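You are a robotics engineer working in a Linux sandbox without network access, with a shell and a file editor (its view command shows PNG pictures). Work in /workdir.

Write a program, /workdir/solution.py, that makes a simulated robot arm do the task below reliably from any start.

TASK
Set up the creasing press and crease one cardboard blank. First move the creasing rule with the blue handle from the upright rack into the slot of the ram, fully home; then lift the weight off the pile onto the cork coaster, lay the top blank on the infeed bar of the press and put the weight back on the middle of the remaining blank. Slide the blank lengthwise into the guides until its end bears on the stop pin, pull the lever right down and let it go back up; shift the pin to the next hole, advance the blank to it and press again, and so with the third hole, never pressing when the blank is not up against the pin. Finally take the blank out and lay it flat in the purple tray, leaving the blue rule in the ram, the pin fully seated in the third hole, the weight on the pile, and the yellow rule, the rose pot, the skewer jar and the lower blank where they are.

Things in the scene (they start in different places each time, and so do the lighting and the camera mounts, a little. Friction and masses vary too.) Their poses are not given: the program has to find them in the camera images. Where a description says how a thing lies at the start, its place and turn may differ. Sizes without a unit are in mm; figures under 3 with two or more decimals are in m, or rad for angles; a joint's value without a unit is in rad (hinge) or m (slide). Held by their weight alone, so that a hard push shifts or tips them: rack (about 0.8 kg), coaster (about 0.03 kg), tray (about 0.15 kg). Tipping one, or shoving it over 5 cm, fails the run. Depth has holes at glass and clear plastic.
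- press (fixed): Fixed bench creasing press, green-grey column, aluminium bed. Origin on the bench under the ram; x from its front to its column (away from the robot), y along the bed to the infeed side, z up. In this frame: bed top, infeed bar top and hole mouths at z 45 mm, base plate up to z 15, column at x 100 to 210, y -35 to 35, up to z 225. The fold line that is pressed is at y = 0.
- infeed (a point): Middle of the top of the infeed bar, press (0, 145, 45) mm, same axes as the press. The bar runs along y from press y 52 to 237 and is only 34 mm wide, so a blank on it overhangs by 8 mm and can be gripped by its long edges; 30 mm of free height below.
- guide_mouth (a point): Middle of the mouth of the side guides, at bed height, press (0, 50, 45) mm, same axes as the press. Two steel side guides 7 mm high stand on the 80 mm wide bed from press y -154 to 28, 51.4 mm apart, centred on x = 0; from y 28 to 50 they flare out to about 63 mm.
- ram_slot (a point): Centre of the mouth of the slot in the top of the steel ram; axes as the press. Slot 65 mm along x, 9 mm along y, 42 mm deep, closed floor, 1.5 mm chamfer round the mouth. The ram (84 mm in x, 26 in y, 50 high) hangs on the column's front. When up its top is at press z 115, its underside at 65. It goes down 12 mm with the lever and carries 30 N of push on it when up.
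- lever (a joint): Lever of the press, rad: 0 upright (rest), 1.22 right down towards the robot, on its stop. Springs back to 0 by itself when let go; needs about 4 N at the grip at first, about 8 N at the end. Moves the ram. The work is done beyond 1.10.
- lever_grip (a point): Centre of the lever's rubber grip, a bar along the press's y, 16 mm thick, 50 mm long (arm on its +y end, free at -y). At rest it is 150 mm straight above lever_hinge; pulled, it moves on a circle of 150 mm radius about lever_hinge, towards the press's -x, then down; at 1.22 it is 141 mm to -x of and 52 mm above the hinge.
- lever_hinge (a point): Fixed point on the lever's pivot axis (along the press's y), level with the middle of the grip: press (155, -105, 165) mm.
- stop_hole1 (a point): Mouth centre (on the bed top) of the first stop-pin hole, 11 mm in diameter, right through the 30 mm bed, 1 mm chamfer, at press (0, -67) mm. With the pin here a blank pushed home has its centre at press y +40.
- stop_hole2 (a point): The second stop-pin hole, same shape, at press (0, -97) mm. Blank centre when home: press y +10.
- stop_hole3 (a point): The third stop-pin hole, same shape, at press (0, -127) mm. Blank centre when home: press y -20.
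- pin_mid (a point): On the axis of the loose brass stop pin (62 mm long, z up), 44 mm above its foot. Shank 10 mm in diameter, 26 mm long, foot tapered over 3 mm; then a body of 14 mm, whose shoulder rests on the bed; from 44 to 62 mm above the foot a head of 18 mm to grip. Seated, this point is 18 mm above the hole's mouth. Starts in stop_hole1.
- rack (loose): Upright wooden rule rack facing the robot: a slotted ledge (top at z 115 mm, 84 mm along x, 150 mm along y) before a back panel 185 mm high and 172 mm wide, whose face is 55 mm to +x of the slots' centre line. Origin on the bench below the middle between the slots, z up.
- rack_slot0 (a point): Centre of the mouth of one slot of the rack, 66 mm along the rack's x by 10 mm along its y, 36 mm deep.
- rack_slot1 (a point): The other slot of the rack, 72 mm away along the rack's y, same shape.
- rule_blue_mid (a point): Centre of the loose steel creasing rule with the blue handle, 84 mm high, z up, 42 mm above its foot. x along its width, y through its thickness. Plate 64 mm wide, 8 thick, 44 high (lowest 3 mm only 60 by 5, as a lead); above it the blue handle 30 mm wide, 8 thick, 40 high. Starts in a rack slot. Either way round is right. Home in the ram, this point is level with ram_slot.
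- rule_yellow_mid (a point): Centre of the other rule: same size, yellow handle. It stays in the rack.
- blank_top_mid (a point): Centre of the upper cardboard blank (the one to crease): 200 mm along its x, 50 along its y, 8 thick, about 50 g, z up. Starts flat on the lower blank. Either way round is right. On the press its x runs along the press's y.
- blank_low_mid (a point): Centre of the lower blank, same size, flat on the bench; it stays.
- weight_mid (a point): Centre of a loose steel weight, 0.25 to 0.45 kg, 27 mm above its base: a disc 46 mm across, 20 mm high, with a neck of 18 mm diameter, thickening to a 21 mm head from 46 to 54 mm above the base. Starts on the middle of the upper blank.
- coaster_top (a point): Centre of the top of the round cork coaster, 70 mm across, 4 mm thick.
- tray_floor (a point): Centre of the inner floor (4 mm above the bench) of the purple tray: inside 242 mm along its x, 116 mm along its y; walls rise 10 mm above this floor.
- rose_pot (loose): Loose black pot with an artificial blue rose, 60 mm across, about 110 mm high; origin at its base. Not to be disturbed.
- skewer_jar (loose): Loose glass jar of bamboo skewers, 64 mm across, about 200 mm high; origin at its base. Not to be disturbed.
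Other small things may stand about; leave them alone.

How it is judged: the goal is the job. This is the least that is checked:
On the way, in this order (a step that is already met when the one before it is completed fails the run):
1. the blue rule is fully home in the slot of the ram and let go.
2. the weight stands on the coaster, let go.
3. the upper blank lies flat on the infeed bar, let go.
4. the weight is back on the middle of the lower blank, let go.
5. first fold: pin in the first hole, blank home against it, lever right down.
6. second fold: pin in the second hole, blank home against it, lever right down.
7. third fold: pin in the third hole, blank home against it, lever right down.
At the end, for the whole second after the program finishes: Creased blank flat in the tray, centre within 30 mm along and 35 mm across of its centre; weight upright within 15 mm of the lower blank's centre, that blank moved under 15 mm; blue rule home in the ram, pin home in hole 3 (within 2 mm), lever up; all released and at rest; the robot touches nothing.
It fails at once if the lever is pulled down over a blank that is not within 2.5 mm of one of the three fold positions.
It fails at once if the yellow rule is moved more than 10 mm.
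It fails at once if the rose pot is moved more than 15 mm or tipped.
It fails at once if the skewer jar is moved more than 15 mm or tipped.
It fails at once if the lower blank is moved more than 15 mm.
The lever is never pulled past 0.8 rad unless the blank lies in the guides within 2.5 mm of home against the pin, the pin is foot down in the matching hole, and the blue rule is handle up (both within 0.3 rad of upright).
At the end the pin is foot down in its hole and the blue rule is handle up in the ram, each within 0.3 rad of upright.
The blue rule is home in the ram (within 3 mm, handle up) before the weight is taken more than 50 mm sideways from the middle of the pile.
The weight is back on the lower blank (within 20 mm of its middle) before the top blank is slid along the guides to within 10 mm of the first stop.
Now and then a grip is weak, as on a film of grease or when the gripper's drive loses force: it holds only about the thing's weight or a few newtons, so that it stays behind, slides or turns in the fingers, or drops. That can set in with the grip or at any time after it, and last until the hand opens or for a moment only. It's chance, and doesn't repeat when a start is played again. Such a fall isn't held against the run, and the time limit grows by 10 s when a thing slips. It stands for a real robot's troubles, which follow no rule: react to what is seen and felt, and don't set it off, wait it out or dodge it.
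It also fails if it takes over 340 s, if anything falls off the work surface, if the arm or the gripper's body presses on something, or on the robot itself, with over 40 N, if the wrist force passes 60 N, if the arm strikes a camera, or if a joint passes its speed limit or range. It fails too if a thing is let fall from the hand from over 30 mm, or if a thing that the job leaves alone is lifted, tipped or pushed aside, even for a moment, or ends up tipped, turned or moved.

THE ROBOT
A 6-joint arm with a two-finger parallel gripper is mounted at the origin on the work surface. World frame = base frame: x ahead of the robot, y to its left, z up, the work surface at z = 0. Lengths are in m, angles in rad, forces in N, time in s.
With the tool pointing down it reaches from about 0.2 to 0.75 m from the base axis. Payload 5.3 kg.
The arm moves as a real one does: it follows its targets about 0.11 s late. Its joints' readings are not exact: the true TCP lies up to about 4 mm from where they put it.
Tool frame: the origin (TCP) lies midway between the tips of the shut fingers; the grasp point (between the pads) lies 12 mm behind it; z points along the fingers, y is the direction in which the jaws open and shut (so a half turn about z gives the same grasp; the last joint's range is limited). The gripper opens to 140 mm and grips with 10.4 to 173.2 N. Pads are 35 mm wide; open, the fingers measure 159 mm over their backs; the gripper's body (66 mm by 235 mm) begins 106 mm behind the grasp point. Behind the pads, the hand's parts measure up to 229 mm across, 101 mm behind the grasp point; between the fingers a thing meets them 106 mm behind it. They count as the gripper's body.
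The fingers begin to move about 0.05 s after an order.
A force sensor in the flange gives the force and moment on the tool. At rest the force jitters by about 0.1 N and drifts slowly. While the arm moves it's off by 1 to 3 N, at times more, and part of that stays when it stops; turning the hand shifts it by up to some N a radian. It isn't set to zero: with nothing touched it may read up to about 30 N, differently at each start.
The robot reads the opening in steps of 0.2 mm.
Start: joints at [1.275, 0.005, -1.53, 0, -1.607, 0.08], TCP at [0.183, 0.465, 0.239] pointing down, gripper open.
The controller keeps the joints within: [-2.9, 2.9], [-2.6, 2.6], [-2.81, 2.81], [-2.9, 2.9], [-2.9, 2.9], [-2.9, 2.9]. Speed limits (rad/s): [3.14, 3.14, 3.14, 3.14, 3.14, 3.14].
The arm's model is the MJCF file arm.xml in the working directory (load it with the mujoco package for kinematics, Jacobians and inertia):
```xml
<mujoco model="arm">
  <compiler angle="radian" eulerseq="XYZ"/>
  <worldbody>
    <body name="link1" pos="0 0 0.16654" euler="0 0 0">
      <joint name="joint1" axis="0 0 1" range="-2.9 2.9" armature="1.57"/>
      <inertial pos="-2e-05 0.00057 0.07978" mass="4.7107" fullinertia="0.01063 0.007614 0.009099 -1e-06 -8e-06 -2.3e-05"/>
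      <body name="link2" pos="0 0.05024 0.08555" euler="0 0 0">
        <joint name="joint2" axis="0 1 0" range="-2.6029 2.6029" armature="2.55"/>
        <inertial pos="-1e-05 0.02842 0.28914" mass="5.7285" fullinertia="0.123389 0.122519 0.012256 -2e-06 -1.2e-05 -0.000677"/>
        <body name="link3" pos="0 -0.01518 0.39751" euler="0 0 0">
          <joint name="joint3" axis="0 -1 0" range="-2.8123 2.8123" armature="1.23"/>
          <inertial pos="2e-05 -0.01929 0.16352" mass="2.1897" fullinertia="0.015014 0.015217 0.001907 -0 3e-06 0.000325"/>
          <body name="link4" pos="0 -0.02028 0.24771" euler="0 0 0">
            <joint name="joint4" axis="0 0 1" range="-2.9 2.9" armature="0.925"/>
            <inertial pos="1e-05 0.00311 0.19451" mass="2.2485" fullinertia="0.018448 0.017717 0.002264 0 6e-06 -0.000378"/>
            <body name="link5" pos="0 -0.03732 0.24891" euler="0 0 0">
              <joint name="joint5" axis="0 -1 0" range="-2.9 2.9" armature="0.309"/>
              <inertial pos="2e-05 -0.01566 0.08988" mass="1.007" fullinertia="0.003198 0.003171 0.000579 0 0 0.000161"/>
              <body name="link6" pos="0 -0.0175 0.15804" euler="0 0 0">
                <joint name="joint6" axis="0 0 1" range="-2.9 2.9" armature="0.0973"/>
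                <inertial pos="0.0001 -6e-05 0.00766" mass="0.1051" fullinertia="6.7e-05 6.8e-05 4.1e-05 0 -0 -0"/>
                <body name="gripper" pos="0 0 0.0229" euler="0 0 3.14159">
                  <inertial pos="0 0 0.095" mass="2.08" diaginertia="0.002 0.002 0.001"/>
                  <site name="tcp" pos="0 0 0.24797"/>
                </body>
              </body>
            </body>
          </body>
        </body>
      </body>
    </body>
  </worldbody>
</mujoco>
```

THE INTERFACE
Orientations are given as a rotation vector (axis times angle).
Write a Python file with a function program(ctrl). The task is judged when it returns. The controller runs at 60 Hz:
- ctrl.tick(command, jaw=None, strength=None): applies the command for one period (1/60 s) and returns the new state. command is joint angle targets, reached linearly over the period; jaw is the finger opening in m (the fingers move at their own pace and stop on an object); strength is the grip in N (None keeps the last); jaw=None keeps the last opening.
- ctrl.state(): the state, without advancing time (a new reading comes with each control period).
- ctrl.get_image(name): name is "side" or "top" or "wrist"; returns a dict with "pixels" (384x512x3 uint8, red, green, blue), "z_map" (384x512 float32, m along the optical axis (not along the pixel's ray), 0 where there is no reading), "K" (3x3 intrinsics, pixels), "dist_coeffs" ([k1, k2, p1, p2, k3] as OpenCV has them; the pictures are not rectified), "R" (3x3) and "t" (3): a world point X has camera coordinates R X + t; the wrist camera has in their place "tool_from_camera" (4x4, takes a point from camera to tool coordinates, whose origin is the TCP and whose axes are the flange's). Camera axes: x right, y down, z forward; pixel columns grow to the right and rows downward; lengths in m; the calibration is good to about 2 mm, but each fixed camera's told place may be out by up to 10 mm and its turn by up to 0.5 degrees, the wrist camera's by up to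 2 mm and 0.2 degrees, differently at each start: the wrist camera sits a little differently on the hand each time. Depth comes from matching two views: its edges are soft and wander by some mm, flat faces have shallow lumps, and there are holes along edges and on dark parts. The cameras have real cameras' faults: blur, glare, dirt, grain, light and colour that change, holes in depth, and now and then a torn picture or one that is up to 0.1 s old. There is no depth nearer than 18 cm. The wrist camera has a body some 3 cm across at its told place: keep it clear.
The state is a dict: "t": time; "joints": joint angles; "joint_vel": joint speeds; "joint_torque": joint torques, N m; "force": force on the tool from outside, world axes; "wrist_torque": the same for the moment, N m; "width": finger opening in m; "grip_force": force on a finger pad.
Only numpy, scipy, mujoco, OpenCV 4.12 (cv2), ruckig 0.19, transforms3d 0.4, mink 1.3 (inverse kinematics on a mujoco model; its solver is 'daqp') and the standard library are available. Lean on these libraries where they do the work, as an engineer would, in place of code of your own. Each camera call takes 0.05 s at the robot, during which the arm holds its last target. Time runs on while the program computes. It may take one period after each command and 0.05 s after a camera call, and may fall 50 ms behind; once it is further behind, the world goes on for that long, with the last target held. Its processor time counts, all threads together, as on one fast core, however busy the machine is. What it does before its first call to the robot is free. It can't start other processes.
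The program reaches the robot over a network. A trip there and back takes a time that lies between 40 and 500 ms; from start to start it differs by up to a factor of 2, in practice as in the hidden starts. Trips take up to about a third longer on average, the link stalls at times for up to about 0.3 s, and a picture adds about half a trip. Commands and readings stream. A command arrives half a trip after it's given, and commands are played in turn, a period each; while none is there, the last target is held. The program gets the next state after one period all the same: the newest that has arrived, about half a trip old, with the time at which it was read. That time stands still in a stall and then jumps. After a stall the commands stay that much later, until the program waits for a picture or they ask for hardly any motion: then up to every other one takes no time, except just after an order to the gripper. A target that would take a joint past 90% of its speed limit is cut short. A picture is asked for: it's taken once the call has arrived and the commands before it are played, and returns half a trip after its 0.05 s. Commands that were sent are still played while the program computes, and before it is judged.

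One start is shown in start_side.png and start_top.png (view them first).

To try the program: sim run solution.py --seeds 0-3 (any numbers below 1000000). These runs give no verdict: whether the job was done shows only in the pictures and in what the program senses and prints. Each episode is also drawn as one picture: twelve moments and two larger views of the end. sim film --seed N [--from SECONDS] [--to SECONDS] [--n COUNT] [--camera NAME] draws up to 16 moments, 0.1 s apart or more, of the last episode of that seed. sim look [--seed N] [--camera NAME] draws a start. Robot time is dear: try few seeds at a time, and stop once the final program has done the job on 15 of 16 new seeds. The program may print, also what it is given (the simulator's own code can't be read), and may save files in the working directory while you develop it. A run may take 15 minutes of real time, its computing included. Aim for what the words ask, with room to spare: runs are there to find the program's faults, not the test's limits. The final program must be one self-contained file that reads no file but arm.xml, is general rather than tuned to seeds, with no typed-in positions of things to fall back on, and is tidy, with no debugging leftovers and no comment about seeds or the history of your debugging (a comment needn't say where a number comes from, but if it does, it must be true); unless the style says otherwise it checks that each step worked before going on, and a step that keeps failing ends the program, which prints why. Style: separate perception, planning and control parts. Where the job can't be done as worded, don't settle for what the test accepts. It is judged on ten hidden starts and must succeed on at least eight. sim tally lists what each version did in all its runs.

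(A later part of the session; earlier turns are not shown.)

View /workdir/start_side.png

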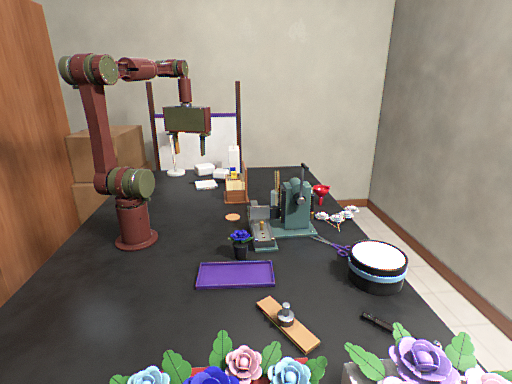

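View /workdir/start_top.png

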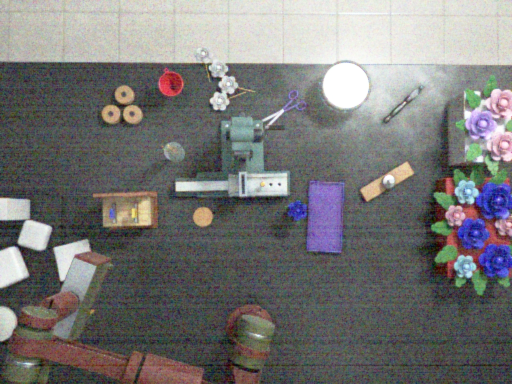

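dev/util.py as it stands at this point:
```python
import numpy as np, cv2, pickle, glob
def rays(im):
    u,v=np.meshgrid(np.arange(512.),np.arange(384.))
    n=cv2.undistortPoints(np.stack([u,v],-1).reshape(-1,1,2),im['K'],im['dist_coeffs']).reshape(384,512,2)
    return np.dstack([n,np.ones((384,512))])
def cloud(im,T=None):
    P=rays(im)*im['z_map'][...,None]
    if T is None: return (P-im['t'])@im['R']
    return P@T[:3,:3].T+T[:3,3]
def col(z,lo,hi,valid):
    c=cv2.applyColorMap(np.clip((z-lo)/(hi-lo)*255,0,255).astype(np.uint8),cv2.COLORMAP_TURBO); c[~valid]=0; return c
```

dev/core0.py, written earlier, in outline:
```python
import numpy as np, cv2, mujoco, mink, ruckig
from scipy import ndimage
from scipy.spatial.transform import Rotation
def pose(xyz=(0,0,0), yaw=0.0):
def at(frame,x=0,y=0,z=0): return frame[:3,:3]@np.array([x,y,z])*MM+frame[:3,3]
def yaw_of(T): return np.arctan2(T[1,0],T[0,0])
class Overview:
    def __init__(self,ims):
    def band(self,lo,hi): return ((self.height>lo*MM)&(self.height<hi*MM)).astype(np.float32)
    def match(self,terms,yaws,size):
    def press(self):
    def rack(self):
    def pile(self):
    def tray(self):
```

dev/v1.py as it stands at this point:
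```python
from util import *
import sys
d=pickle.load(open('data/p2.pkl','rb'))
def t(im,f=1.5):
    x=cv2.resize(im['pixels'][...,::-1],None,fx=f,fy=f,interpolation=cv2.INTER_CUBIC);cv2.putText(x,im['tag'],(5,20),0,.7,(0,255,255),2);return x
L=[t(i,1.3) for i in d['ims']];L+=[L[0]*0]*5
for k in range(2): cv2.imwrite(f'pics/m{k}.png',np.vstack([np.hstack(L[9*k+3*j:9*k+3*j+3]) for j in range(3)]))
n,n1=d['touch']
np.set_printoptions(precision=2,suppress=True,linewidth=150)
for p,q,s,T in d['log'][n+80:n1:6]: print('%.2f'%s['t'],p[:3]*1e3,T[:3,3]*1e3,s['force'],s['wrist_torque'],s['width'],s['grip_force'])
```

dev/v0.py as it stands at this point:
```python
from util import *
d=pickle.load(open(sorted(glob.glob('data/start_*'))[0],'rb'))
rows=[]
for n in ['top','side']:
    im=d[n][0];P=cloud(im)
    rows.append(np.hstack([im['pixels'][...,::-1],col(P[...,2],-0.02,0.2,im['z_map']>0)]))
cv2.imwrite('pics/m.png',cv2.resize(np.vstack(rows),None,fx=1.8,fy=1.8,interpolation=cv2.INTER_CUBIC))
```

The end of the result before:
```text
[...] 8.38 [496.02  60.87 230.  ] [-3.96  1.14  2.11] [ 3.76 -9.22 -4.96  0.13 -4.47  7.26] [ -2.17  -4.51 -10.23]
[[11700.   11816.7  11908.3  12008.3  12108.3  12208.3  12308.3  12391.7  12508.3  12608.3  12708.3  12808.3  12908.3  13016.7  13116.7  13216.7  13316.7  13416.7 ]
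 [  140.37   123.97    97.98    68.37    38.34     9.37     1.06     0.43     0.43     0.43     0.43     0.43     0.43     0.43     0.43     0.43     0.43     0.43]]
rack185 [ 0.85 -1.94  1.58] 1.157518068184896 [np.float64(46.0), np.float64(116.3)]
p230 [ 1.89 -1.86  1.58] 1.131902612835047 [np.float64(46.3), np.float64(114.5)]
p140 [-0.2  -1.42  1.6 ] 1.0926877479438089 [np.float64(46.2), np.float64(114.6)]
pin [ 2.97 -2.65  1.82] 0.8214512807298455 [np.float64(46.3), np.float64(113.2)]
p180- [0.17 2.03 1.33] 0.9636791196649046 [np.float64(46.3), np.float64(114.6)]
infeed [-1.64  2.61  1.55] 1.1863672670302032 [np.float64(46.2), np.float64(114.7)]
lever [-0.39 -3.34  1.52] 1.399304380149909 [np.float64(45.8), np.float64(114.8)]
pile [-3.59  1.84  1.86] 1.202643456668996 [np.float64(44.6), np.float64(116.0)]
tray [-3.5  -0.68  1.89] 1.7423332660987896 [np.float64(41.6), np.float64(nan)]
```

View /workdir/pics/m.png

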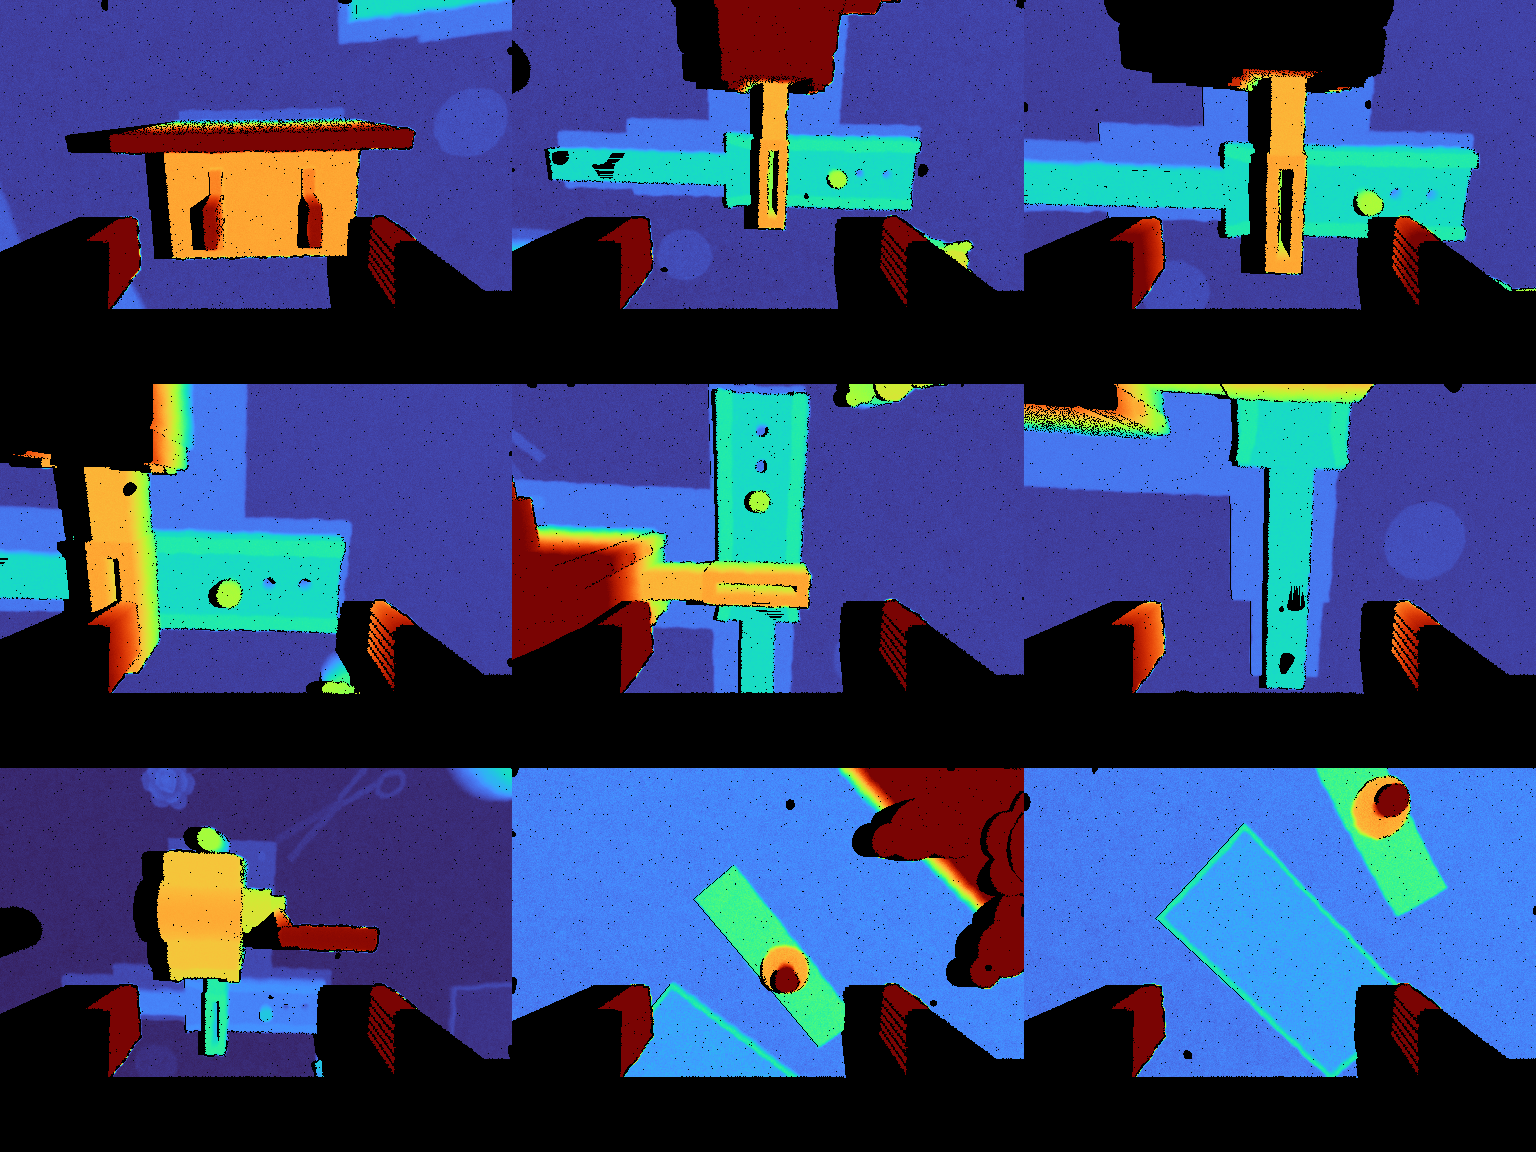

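```bash
cd /workdir; cat > dev/v3.py <<'E'
from util import *
from core0 import *
d=pickle.load(open('data/p2.pkl','rb'));I={i['tag']:i for i in d['ims']}
P=d['P']
def rect(im,F,z,xr,yr,s=5):
    x,y=np.meshgrid(np.arange(xr[1],xr[0],-1/s),np.arange(yr[1],yr[0],-1/s),indexing='ij')
    W=np.stack([x,y,x*0+z],-1)*MM@F[:3,:3].T+F[:3,3];T=np.linalg.inv(im['tool']@im['tool_from_camera'])
    C=W@T[:3,:3].T+T[:3,3];n=C[...,:2]/C[...,2:];n*=1+im['dist_coeffs'][0]*(n**2).sum(-1,keepdims=True);uv=(n*im['K'][0,0]+im['K'][:2,2]).astype(np.float32)
    return cv2.remap(im['pixels'][...,::-1].copy(),uv,None,cv2.INTER_CUBIC)
r1=np.hstack([rect(I[t],P,116.3,(-55,55),(-30,30)) for t in('p230','p140','p180','p180+','p180-','lever')])
r2=np.hstack([rect(I[t],P,46.3,(-45,45),(-165,-45)) for t in('p140','pin','p180-')])
r3=np.hstack([rect(I[t],d['R'],164.3,(-50,50),(-90,90)) for t in('rack230','rack185')])
cv2.imwrite('pics/m0.png',np.vstack([r1,r2,r3]))
pts=np.vstack([cloud(i,i['tool']@i['tool_from_camera'])[(i['z_map']>0.235)|((i['z_map']>0)&(np.arange(384)[:,None]<210))] for t,i in I.items() if t[0] in 'pl' or t=='infeed'])
p=(pts-P[:3,3])@P[:3,:3]/MM;p=p[(p[:,0]>-70)&(p[:,0]<280)&(p[:,1]>-180)&(p[:,1]<260)&(p[:,2]>8)]
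def plot(a,b,ra,rb):
    im=np.zeros((2*(rb[1]-rb[0]),2*(ra[1]-ra[0]),3),np.uint8);o=np.argsort(p[:,2]);q=p[o]
    im[np.clip(2*(rb[1]-q[:,b]),0,len(im)-1).astype(int),np.clip(2*(q[:,a]-ra[0]),0,im.shape[1]-1).astype(int)]=col(q[:,2:],0,330,q[:,2:]>0)[:,0]
    for v in range(-200,400,50):
        cv2.line(im,(2*(v-ra[0]),0),(2*(v-ra[0]),999),(70,70,70));cv2.putText(im,str(v),(2*(v-ra[0]),12),0,.4,(255,255,255))
        cv2.line(im,(0,2*(rb[1]-v)),(999,2*(rb[1]-v)),(70,70,70));cv2.putText(im,str(v),(0,2*(rb[1]-v)),0,.4,(255,255,255))
    return im
A=np.hstack([plot(1,0,(-180,260),(-70,280)),plot(1,2,(-180,260),(0,350))]);B=plot(0,2,(-70,280),(0,350))
cv2.imwrite('pics/m1.png',np.vstack([A,np.hstack([B,cv2.resize(I['side']['pixels'][90:206,170:346,::-1],(1060,700),interpolation=cv2.INTER_CUBIC)])]))
E
python dev/v3.py
```

View /workdir/pics/m0.png

View /workdir/pics/m1.png

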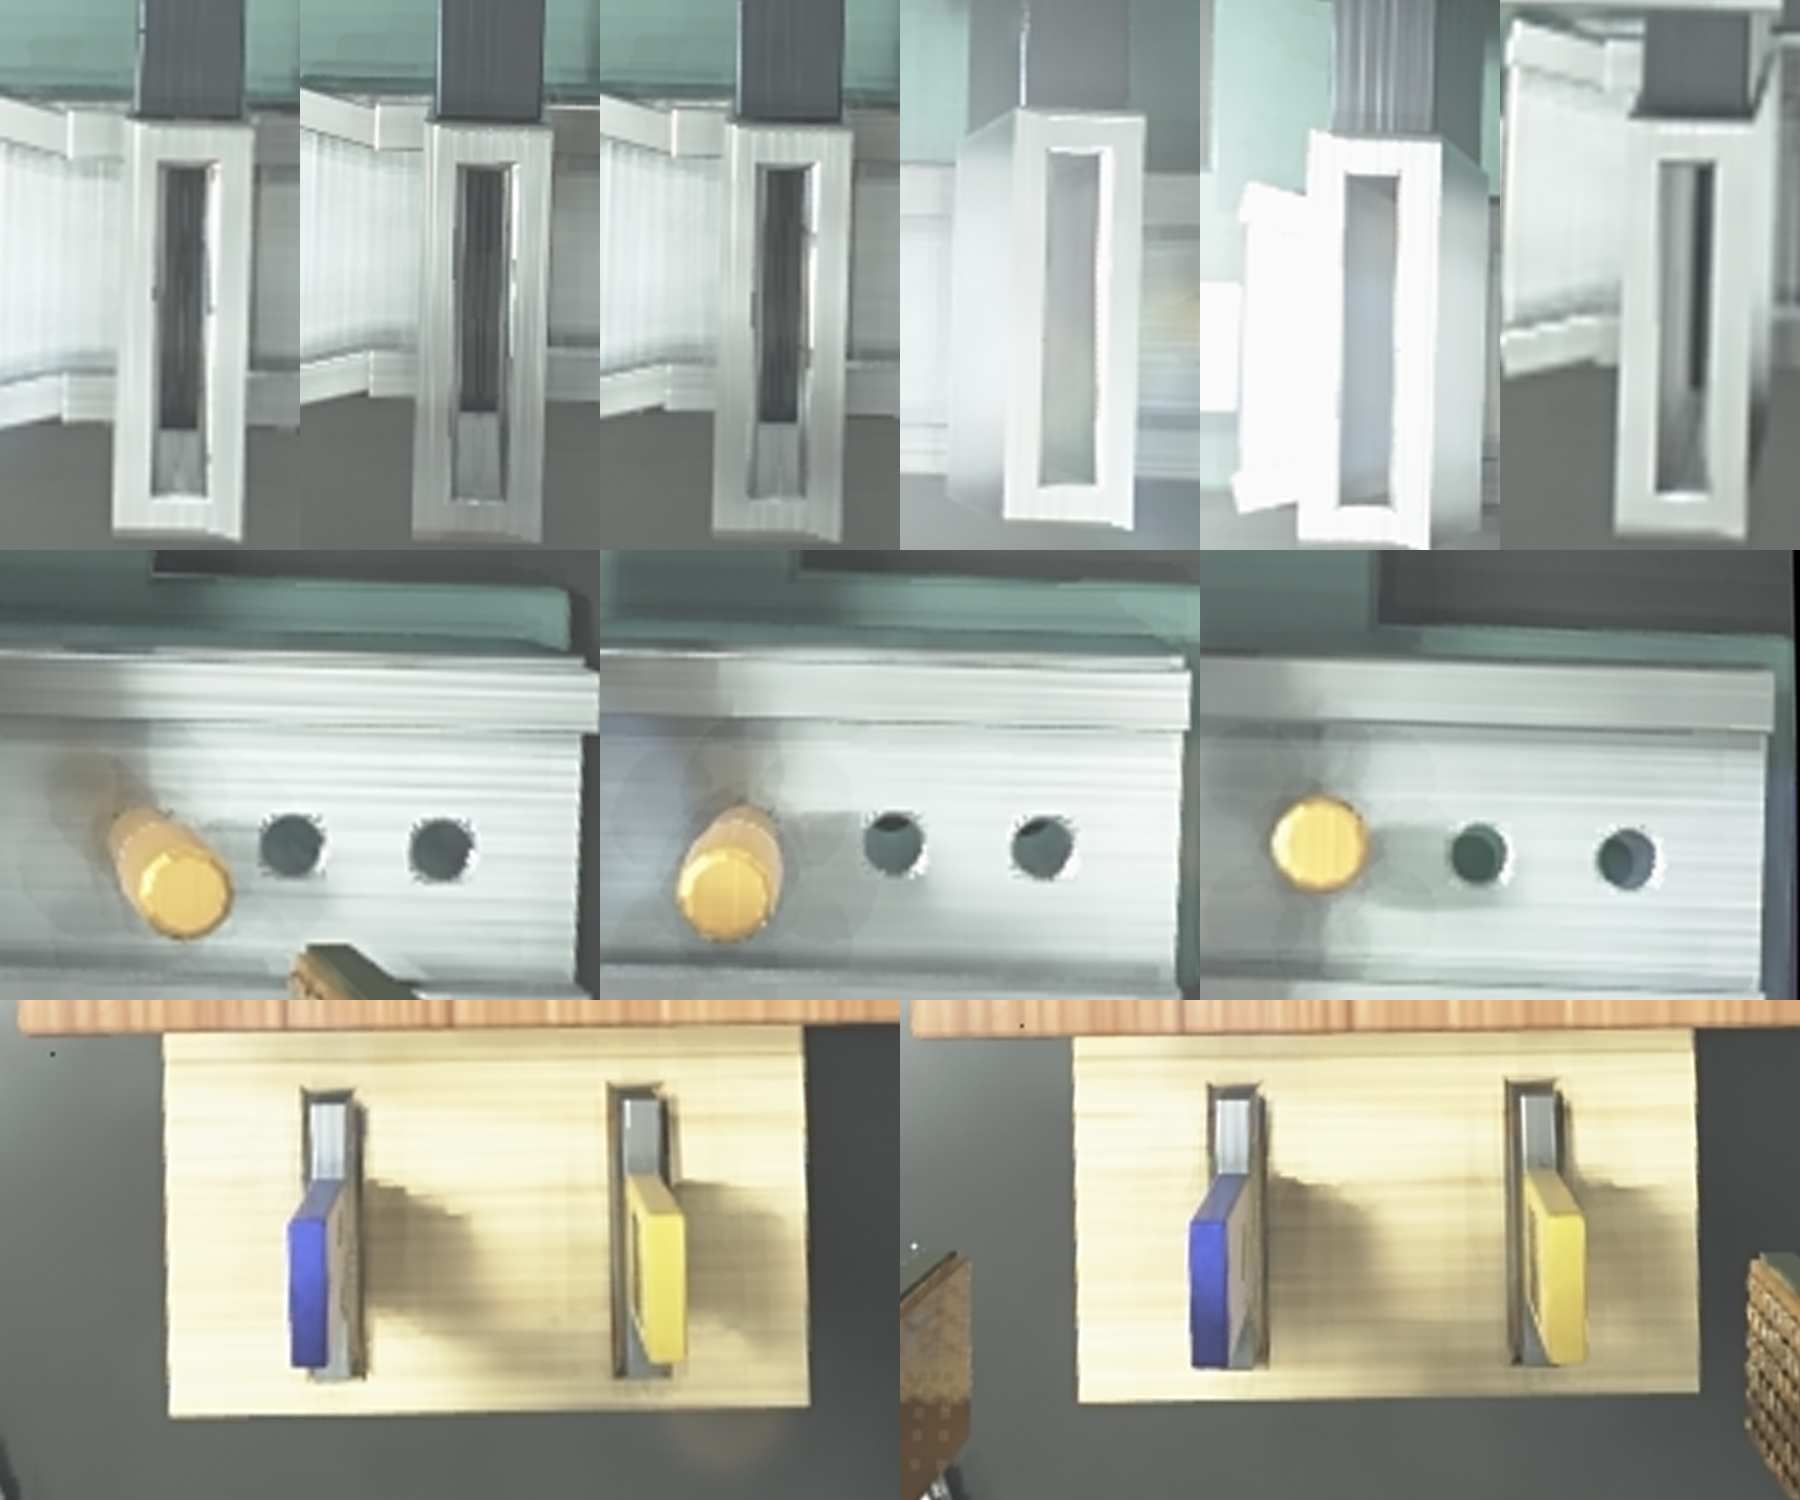

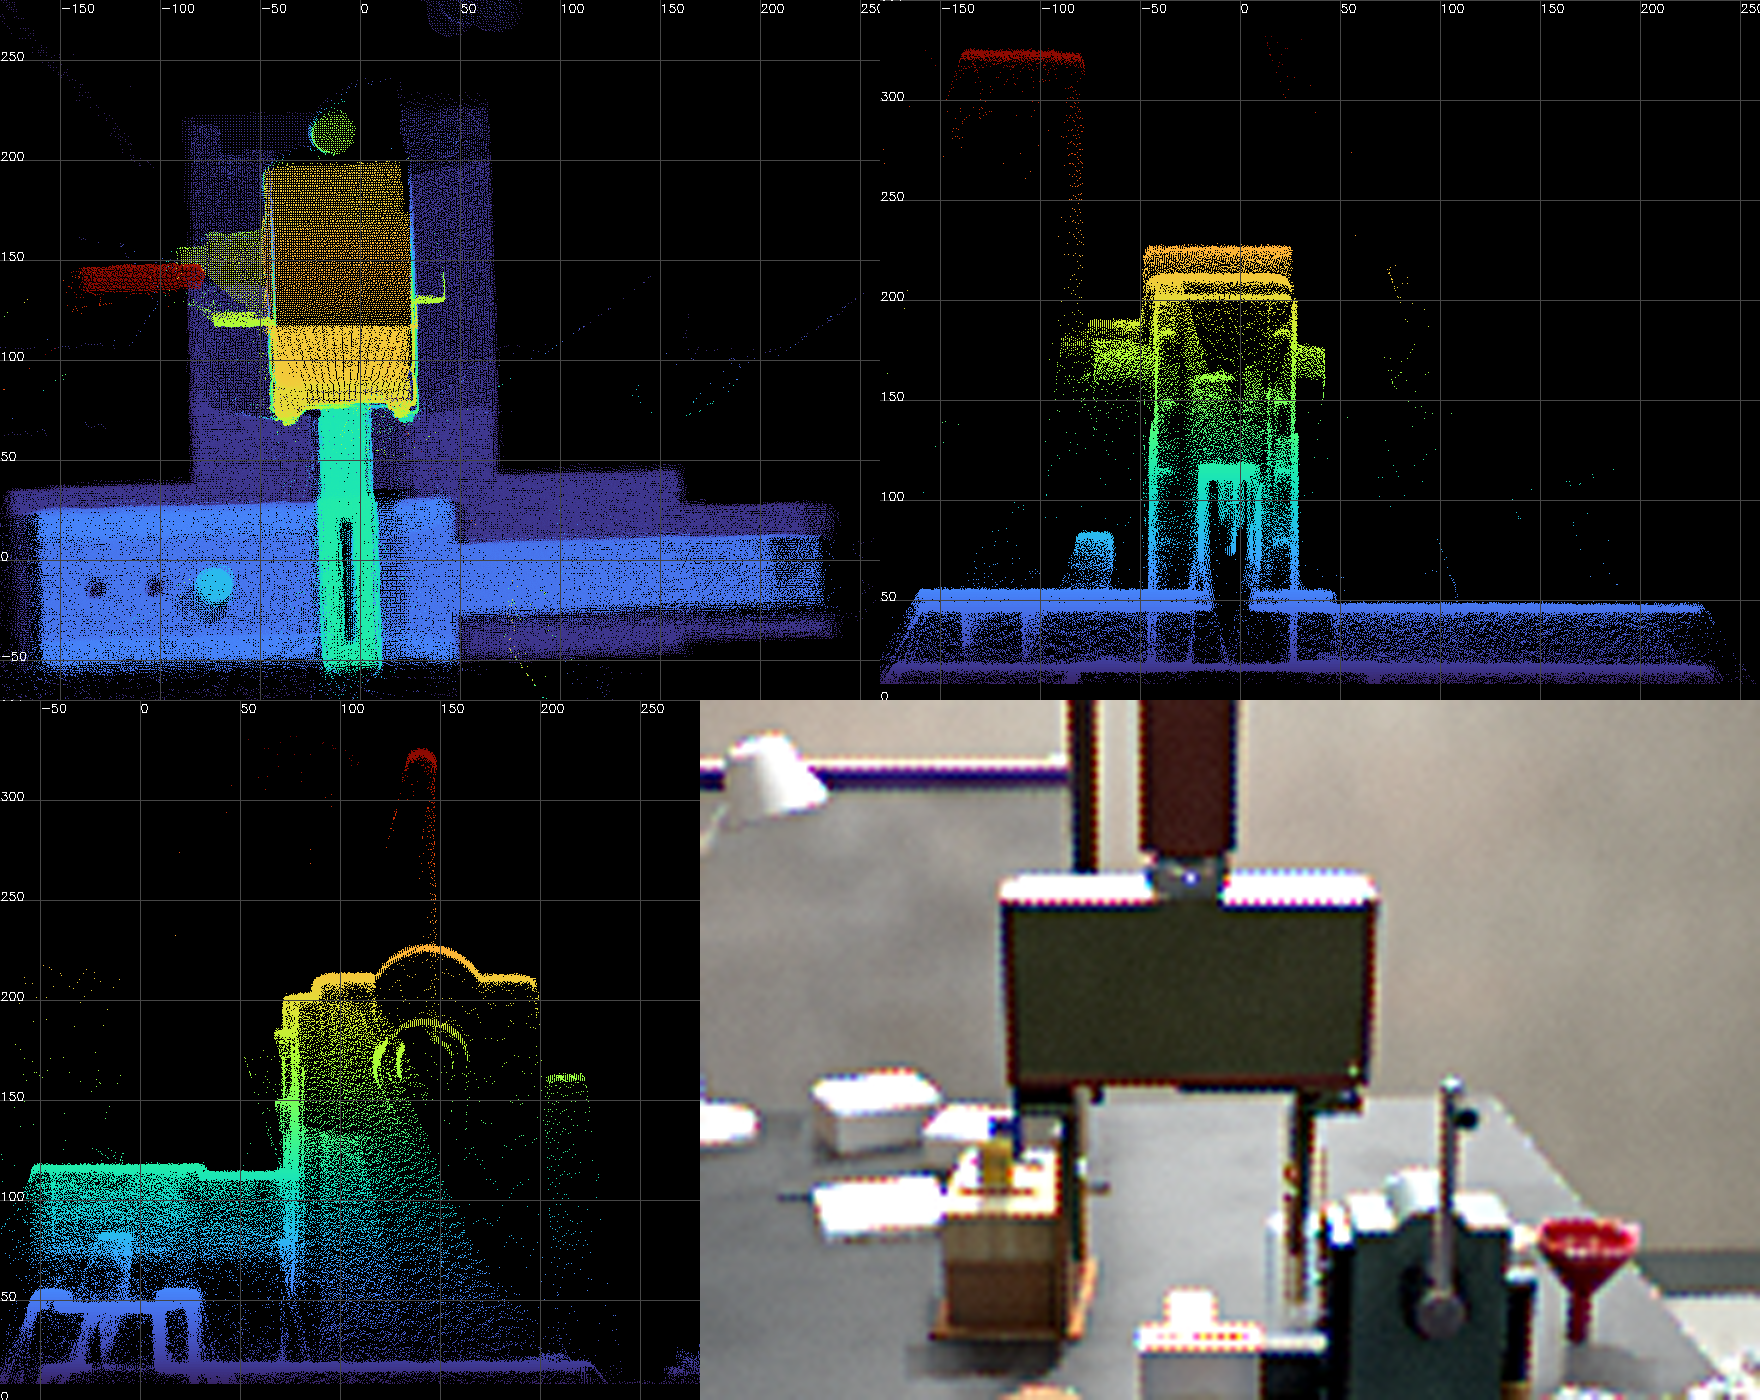

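```bash
cd /workdir; cat > dev/a_head.py <<'E'
"""Set up the creasing press and crease one cardboard blank.

The file has five parts: the shapes of things, perception, planning, control,
and the job, which strings the steps together and checks each of them.
Shapes and offsets are written in mm; poses (4x4) and world points are in m.
"""
import itertools
from dataclasses import dataclass

import cv2
import mink
import mujoco
import numpy as np
import ruckig
from scipy import ndimage
from scipy.interpolate import CubicSpline
from scipy.optimize import least_squares
from scipy.spatial.transform import Rotation

MM = 1e-3
DT = 1 / 60


class StepFailed(Exception):
    """A step did not work; it may be tried again."""


# =============================================================================
# Geometry and the shapes of things
# =============================================================================

DOWN = np.diag([1.0, -1.0, -1.0, 1.0])      # tool pointing down, camera towards +x


def pose(position, yaw=0.0):
    frame = turn("z", yaw)
    frame[:3, 3] = position
    return frame


def shift(x=0.0, y=0.0, z=0.0):
    frame = np.eye(4)
    frame[:3, 3] = np.array([x, y, z]) * MM
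    return frame


def turn(axis, angle):
    frame = np.eye(4)
    frame[:3, :3] = Rotation.from_euler(axis, angle).as_matrix()
    return frame


def to_world(frame, points):
    """Points given in mm in a frame, as world points in m."""
    return np.asarray(points) * MM @ frame[:3, :3].T + frame[:3, 3]


def to_local(frame, points):
    """World points in m, as points in mm in a frame."""
    return (points - frame[:3, 3]) @ frame[:3, :3] / MM


def yaw_of(frame):
    return np.arctan2(frame[1, 0], frame[0, 0])


def wrap(angle):
    return (angle + np.pi) % (2 * np.pi) - np.pi


def edge(start, end, z, spacing=3.0):
    """Rows (x, y, z, nx, ny) along an edge of a level face that lies to its left."""
    start, end = np.array(start, float), np.array(end, float)
    length = np.linalg.norm(end - start)
    count = max(2, round(length / spacing))
    xy = start + np.outer((np.arange(count) + 0.5) / count, end - start)
    dx, dy = (end - start) / length
    return np.c_[xy, np.tile([z, dy, -dx], (count, 1))]


def rectangle(half_x, half_y, z, spacing=3.0):
    corners = [(half_x, -half_y), (half_x, half_y), (-half_x, half_y), (-half_x, -half_y)]
    return np.vstack([edge(corners[i - 1], corners[i], z, spacing) for i in range(4)])


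def circle(radius, z, y=0.0, hole=False, count=32):
    angle = np.linspace(0, 2 * np.pi, count, endpoint=False)
    out = np.c_[np.cos(angle), np.sin(angle)]
    return np.c_[radius * out + (0, y), np.full(count, z), -out if hole else out]

E
cat > dev/view_t.py <<'E'
from a_head import *
def pixel_rays(image):
    rows, cols = image["z_map"].shape
    grid = np.dstack(np.meshgrid(np.arange(cols), np.arange(rows))).astype(np.float32)
    rays = cv2.undistortPoints(grid.reshape(-1, 1, 2), image["K"], image["dist_coeffs"])
    return np.dstack([rays.reshape(rows, cols, 2), np.ones((rows, cols), np.float32)])
class View:
    def __init__(self, images, camera):
        self.camera=camera; self.K=images[0]['K']; self.dist=images[0]['dist_coeffs']
        self.rgb=np.median([i['pixels'] for i in images],0).astype(np.float32)
        depth=cv2.medianBlur(np.median([i['z_map'] for i in images],0).astype(np.float32),3)
        self.valid=depth>0
        self.cloud=(pixel_rays(images[0])*depth[...,None])@camera[:3,:3].T+camera[:3,3]
        p=self.cloud[::4,::4][self.valid[::4,::4]]
        A=np.c_[p[:,:2],np.ones(len(p))]; k=np.array([0,0,np.percentile(p[abs(p[:,2])<0.012,2],40)])
        for tol in (4,2.5,2):
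            m=abs(p[:,2]-A@k)<tol*MM; k=np.linalg.lstsq(A[m],p[m,2],rcond=None)[0]
        self.bench=k
        self.height=np.where(self.valid,(self.cloud[...,2]-self.cloud[...,:2]@k[:2]-k[2])/MM,-99).astype(np.float32)
    def project(self,P):
        c=(P-self.camera[:3,3])@self.camera[:3,:3]; n=c[...,:2]/c[...,2:]
        n=n*(1+self.dist[0]*(n**2).sum(-1,keepdims=True)); return (n*self.K[[0,1],[0,1]]+self.K[:2,2]).astype(np.float32)
    def _search(self,frame,outline,reach,swing,n,gap,score):
        lin=np.linspace(-reach,reach,n); g=np.array(list(itertools.product(lin,lin,np.linspace(-swing,swing,7) if swing else [0])),np.float32)
        p=outline[:,:3]; nrm=np.c_[outline[:,3:],np.zeros(len(p))]
        px=lambda d:self.project(to_world(frame,p+d)); uv=px(0)
        J=np.stack([px([1,0,0])-uv,px([0,1,0])-uv,(px(np.cross([0,0,.01],p))-uv)*100])
        out=px(nrm*gap)-uv; uv=uv+np.tensordot(g,J,1)
        S=score(uv-out,uv+out); tot=S.mean(1); b=g[tot>=tot.max()-0.02*(tot.max()-tot.min())].mean(0)
        return frame@shift(b[0],b[1])@turn('z',b[2]),S[tot.argmax()]
    def fit(self,guess,outline,reach=20,swing=0.07,step=4):
        frame=guess.copy(); frame[2,3]=self.bench@[*frame[:2,3],1]
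        z=outline[:,2].astype(np.float32)
        def depth(i,o):
            hi=cv2.remap(self.height,i,None,cv2.INTER_NEAREST,borderValue=999);ho=cv2.remap(self.height,o,None,cv2.INTER_NEAREST,borderValue=999)
            return (abs(hi-z)<step)&(ho<z-step)
        frame,_=self._search(frame,outline,reach,swing,int(reach)+1,2.5,depth)
        frame,_=self._search(frame,outline,2,swing/3,11,1.2,depth)
        _,seen=self._search(frame,outline,0,0,1,2.5,depth)
        f0=frame
        def colour(i,o):
            d=cv2.remap(self.rgb,i,None,cv2.INTER_LINEAR)-cv2.remap(self.rgb,o,None,cv2.INTER_LINEAR)
            d=np.linalg.norm(d,axis=-1); return d/(d.max(0)+15)
        size=np.linalg.norm(outline[:,:2],axis=1).max()
        frame,_=self._search(frame,outline[seen],1.5,min(swing,1.2/size),21,0.7,colour)
        return frame,seen.mean(),f0
RAM=np.vstack([rectangle(42,13,115,2)])
BAR=np.vstack([edge((17,55),(17,235),45,5),edge((17,237),(-17,237),45),edge((-17,235),(-17,55),45,5)])
HOLES=np.vstack([circle(6,45,y,True,16) for y in(-97,-127)])
END=edge((-24,-154),(24,-154),45)
if __name__=='__main__':
    import pickle,time
    d=pickle.load(open('data/p2.pkl','rb'));I={i['tag']:i for i in d['ims']}
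    np.set_printoptions(precision=2,suppress=True)
    f=lambda T:np.r_[T[:3,3]*1e3,np.degrees(yaw_of(T))]
    L=[]
    for t in('p230','p140','p140_30','p180','p180+','p180-','pin','infeed','lever'):
        v=View([I[t]],I[t]['tool']@I[t]['tool_from_camera']);t0=time.time()
        M=np.vstack([RAM,BAR,HOLES,END])
        F,s,f0=v.fit(d['P'],M);print(t,f(F),'%.2f'%s,'depth',f(f0)-f(F),'%.2f'%(time.time()-t0))
        for n,m in(('ram',RAM),('holes',HOLES),('bar+end',np.vstack([BAR,END])),('pin',circle(9,81,-67))):
            try: G,s,g0=v.fit(F,m,4,0);print('     ',n,(f(G)-f(F))[:2],'%.2f'%s,(f(g0)-f(F))[:2])
            except Exception as e: pass
        x=cv2.resize(I[t]['pixels'][...,::-1],None,fx=3,fy=3,interpolation=cv2.INTER_CUBIC)
        for u in v.project(to_world(F,M[:,:3])): cv2.circle(x,tuple(np.rint(u*3+1).astype(int)),1,(0,0,255),-1)
        L.append(x[300:850])
    cv2.imwrite('pics/m.png',np.vstack([L[0],L[1]]))
E
python dev/view_t.py
```

View /workdir/pics/m.png

```text
p230 [505.14  53.92   1.41  -4.22] 0.95 depth [0.41 0.05 0.   0.03] 0.07
      ram [-0.52  0.08] 0.92 [0.63 0.35]
      holes [0.13 0.18] 1.00 [0.37 1.44]
      bar+end [ 0.5  -0.72] 0.92 [-0.12 -1.6 ]
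      pin [1.45 2.05] 1.00 [-0.1   1.41]
p140 [504.24  54.18   1.33  -4.04] 0.90 depth [ 1.17  0.04  0.   -0.06] 0.05
      ram [-0.07  0.08] 0.97 [ 1.2  -0.08]
      holes [0.05 0.18] 1.00 [0.48 1.17]
      bar+end [-0.01 -0.41] 0.80 [1.13 0.32]
      pin [0.57 0.7 ] 1.00 [1.13 0.86]
p140_30 [504.27  54.17   1.4   -4.06] 0.73 depth [ 0.94  0.17  0.   -0.22] 0.04
      ram [-0.45  0.08] 0.61 [ 1.   -0.07]
      holes [0.21 0.19] 1.00 [0.85 0.74]
      bar+end [ 0.04 -0.41] 0.79 [1.36 0.37]
      pin [0.79 0.65] 1.00 [0.73 0.88]
p180 [504.11  54.2    0.79  -4.1 ] 0.95 depth [ 0.57  0.18  0.   -0.18] 0.05
      ram [0.16 0.09] 0.95 [1.61 0.09]
      holes [0.19 0.12] 1.00 [0.88 1.14]
      bar+end [ 1.5  -0.59] 0.89 [1.04 0.53]
      pin [2.46 2.13] 1.00 [0.86 0.74]
p180+ [507.96  55.68   1.51  -4.25] 0.68 depth [-0.3   0.53  0.    0.14] 0.04
      ram [ 0.6  -0.06] 0.95 [-0.57  0.44]
      holes [-0.34  2.13] 0.31 [-1.73  3.74]
      bar+end [-1.85 -4.09] 0.47 [-1.01 -5.54]
      pin [-0.77  0.34] 1.00 [-0.88  1.67]
p180- [503.13  56.74   1.37  -4.31] 0.76 depth [-0.09 -0.19  0.    0.03] 0.04
      ram [ 0.88 -0.25] 0.95 [ 0.62 -0.65]
      holes [-0.03  0.4 ] 1.00 [-0.37  0.43]
      bar+end [0.01 0.23] 0.46 [-0.34  0.83]
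      pin [-0.55 -0.26] 1.00 [-0.05 -0.6 ]
pin [504.63  53.65   1.27  -4.11] 0.53 depth [ 0.85 -0.12  0.   -0.1 ] 0.04
      ram [-0.77 -0.1 ] 0.54 [ 0.63 -0.58]
      holes [0.12 0.32] 1.00 [0.43 0.37]
      bar+end [0.13 0.02] 0.35 [0.83 0.34]
      pin [ 2.31 -0.46] 1.00 [0.84 0.02]
infeed [504.53  56.38   0.99  -3.74] 0.34 depth [-1.09 -0.03  0.   -0.1 ] 0.03
      bar+end [-0.02  0.08] 0.83 [-1. -0.]
lever [505.16  53.49   0.84  -4.22] 0.66 depth [ 1.25  0.66  0.   -0.06] 0.05
      ram [-0.2   0.01] 0.98 [ 1.   -0.07]
      holes [1.31 0.03] 0.78 [2.9  1.19]
      bar+end [-0.06 -4.58] 0.26 [ 0.77 -5.87]
      pin [ 0.8 -0.3] 0.91 [2.28 1.03]
```

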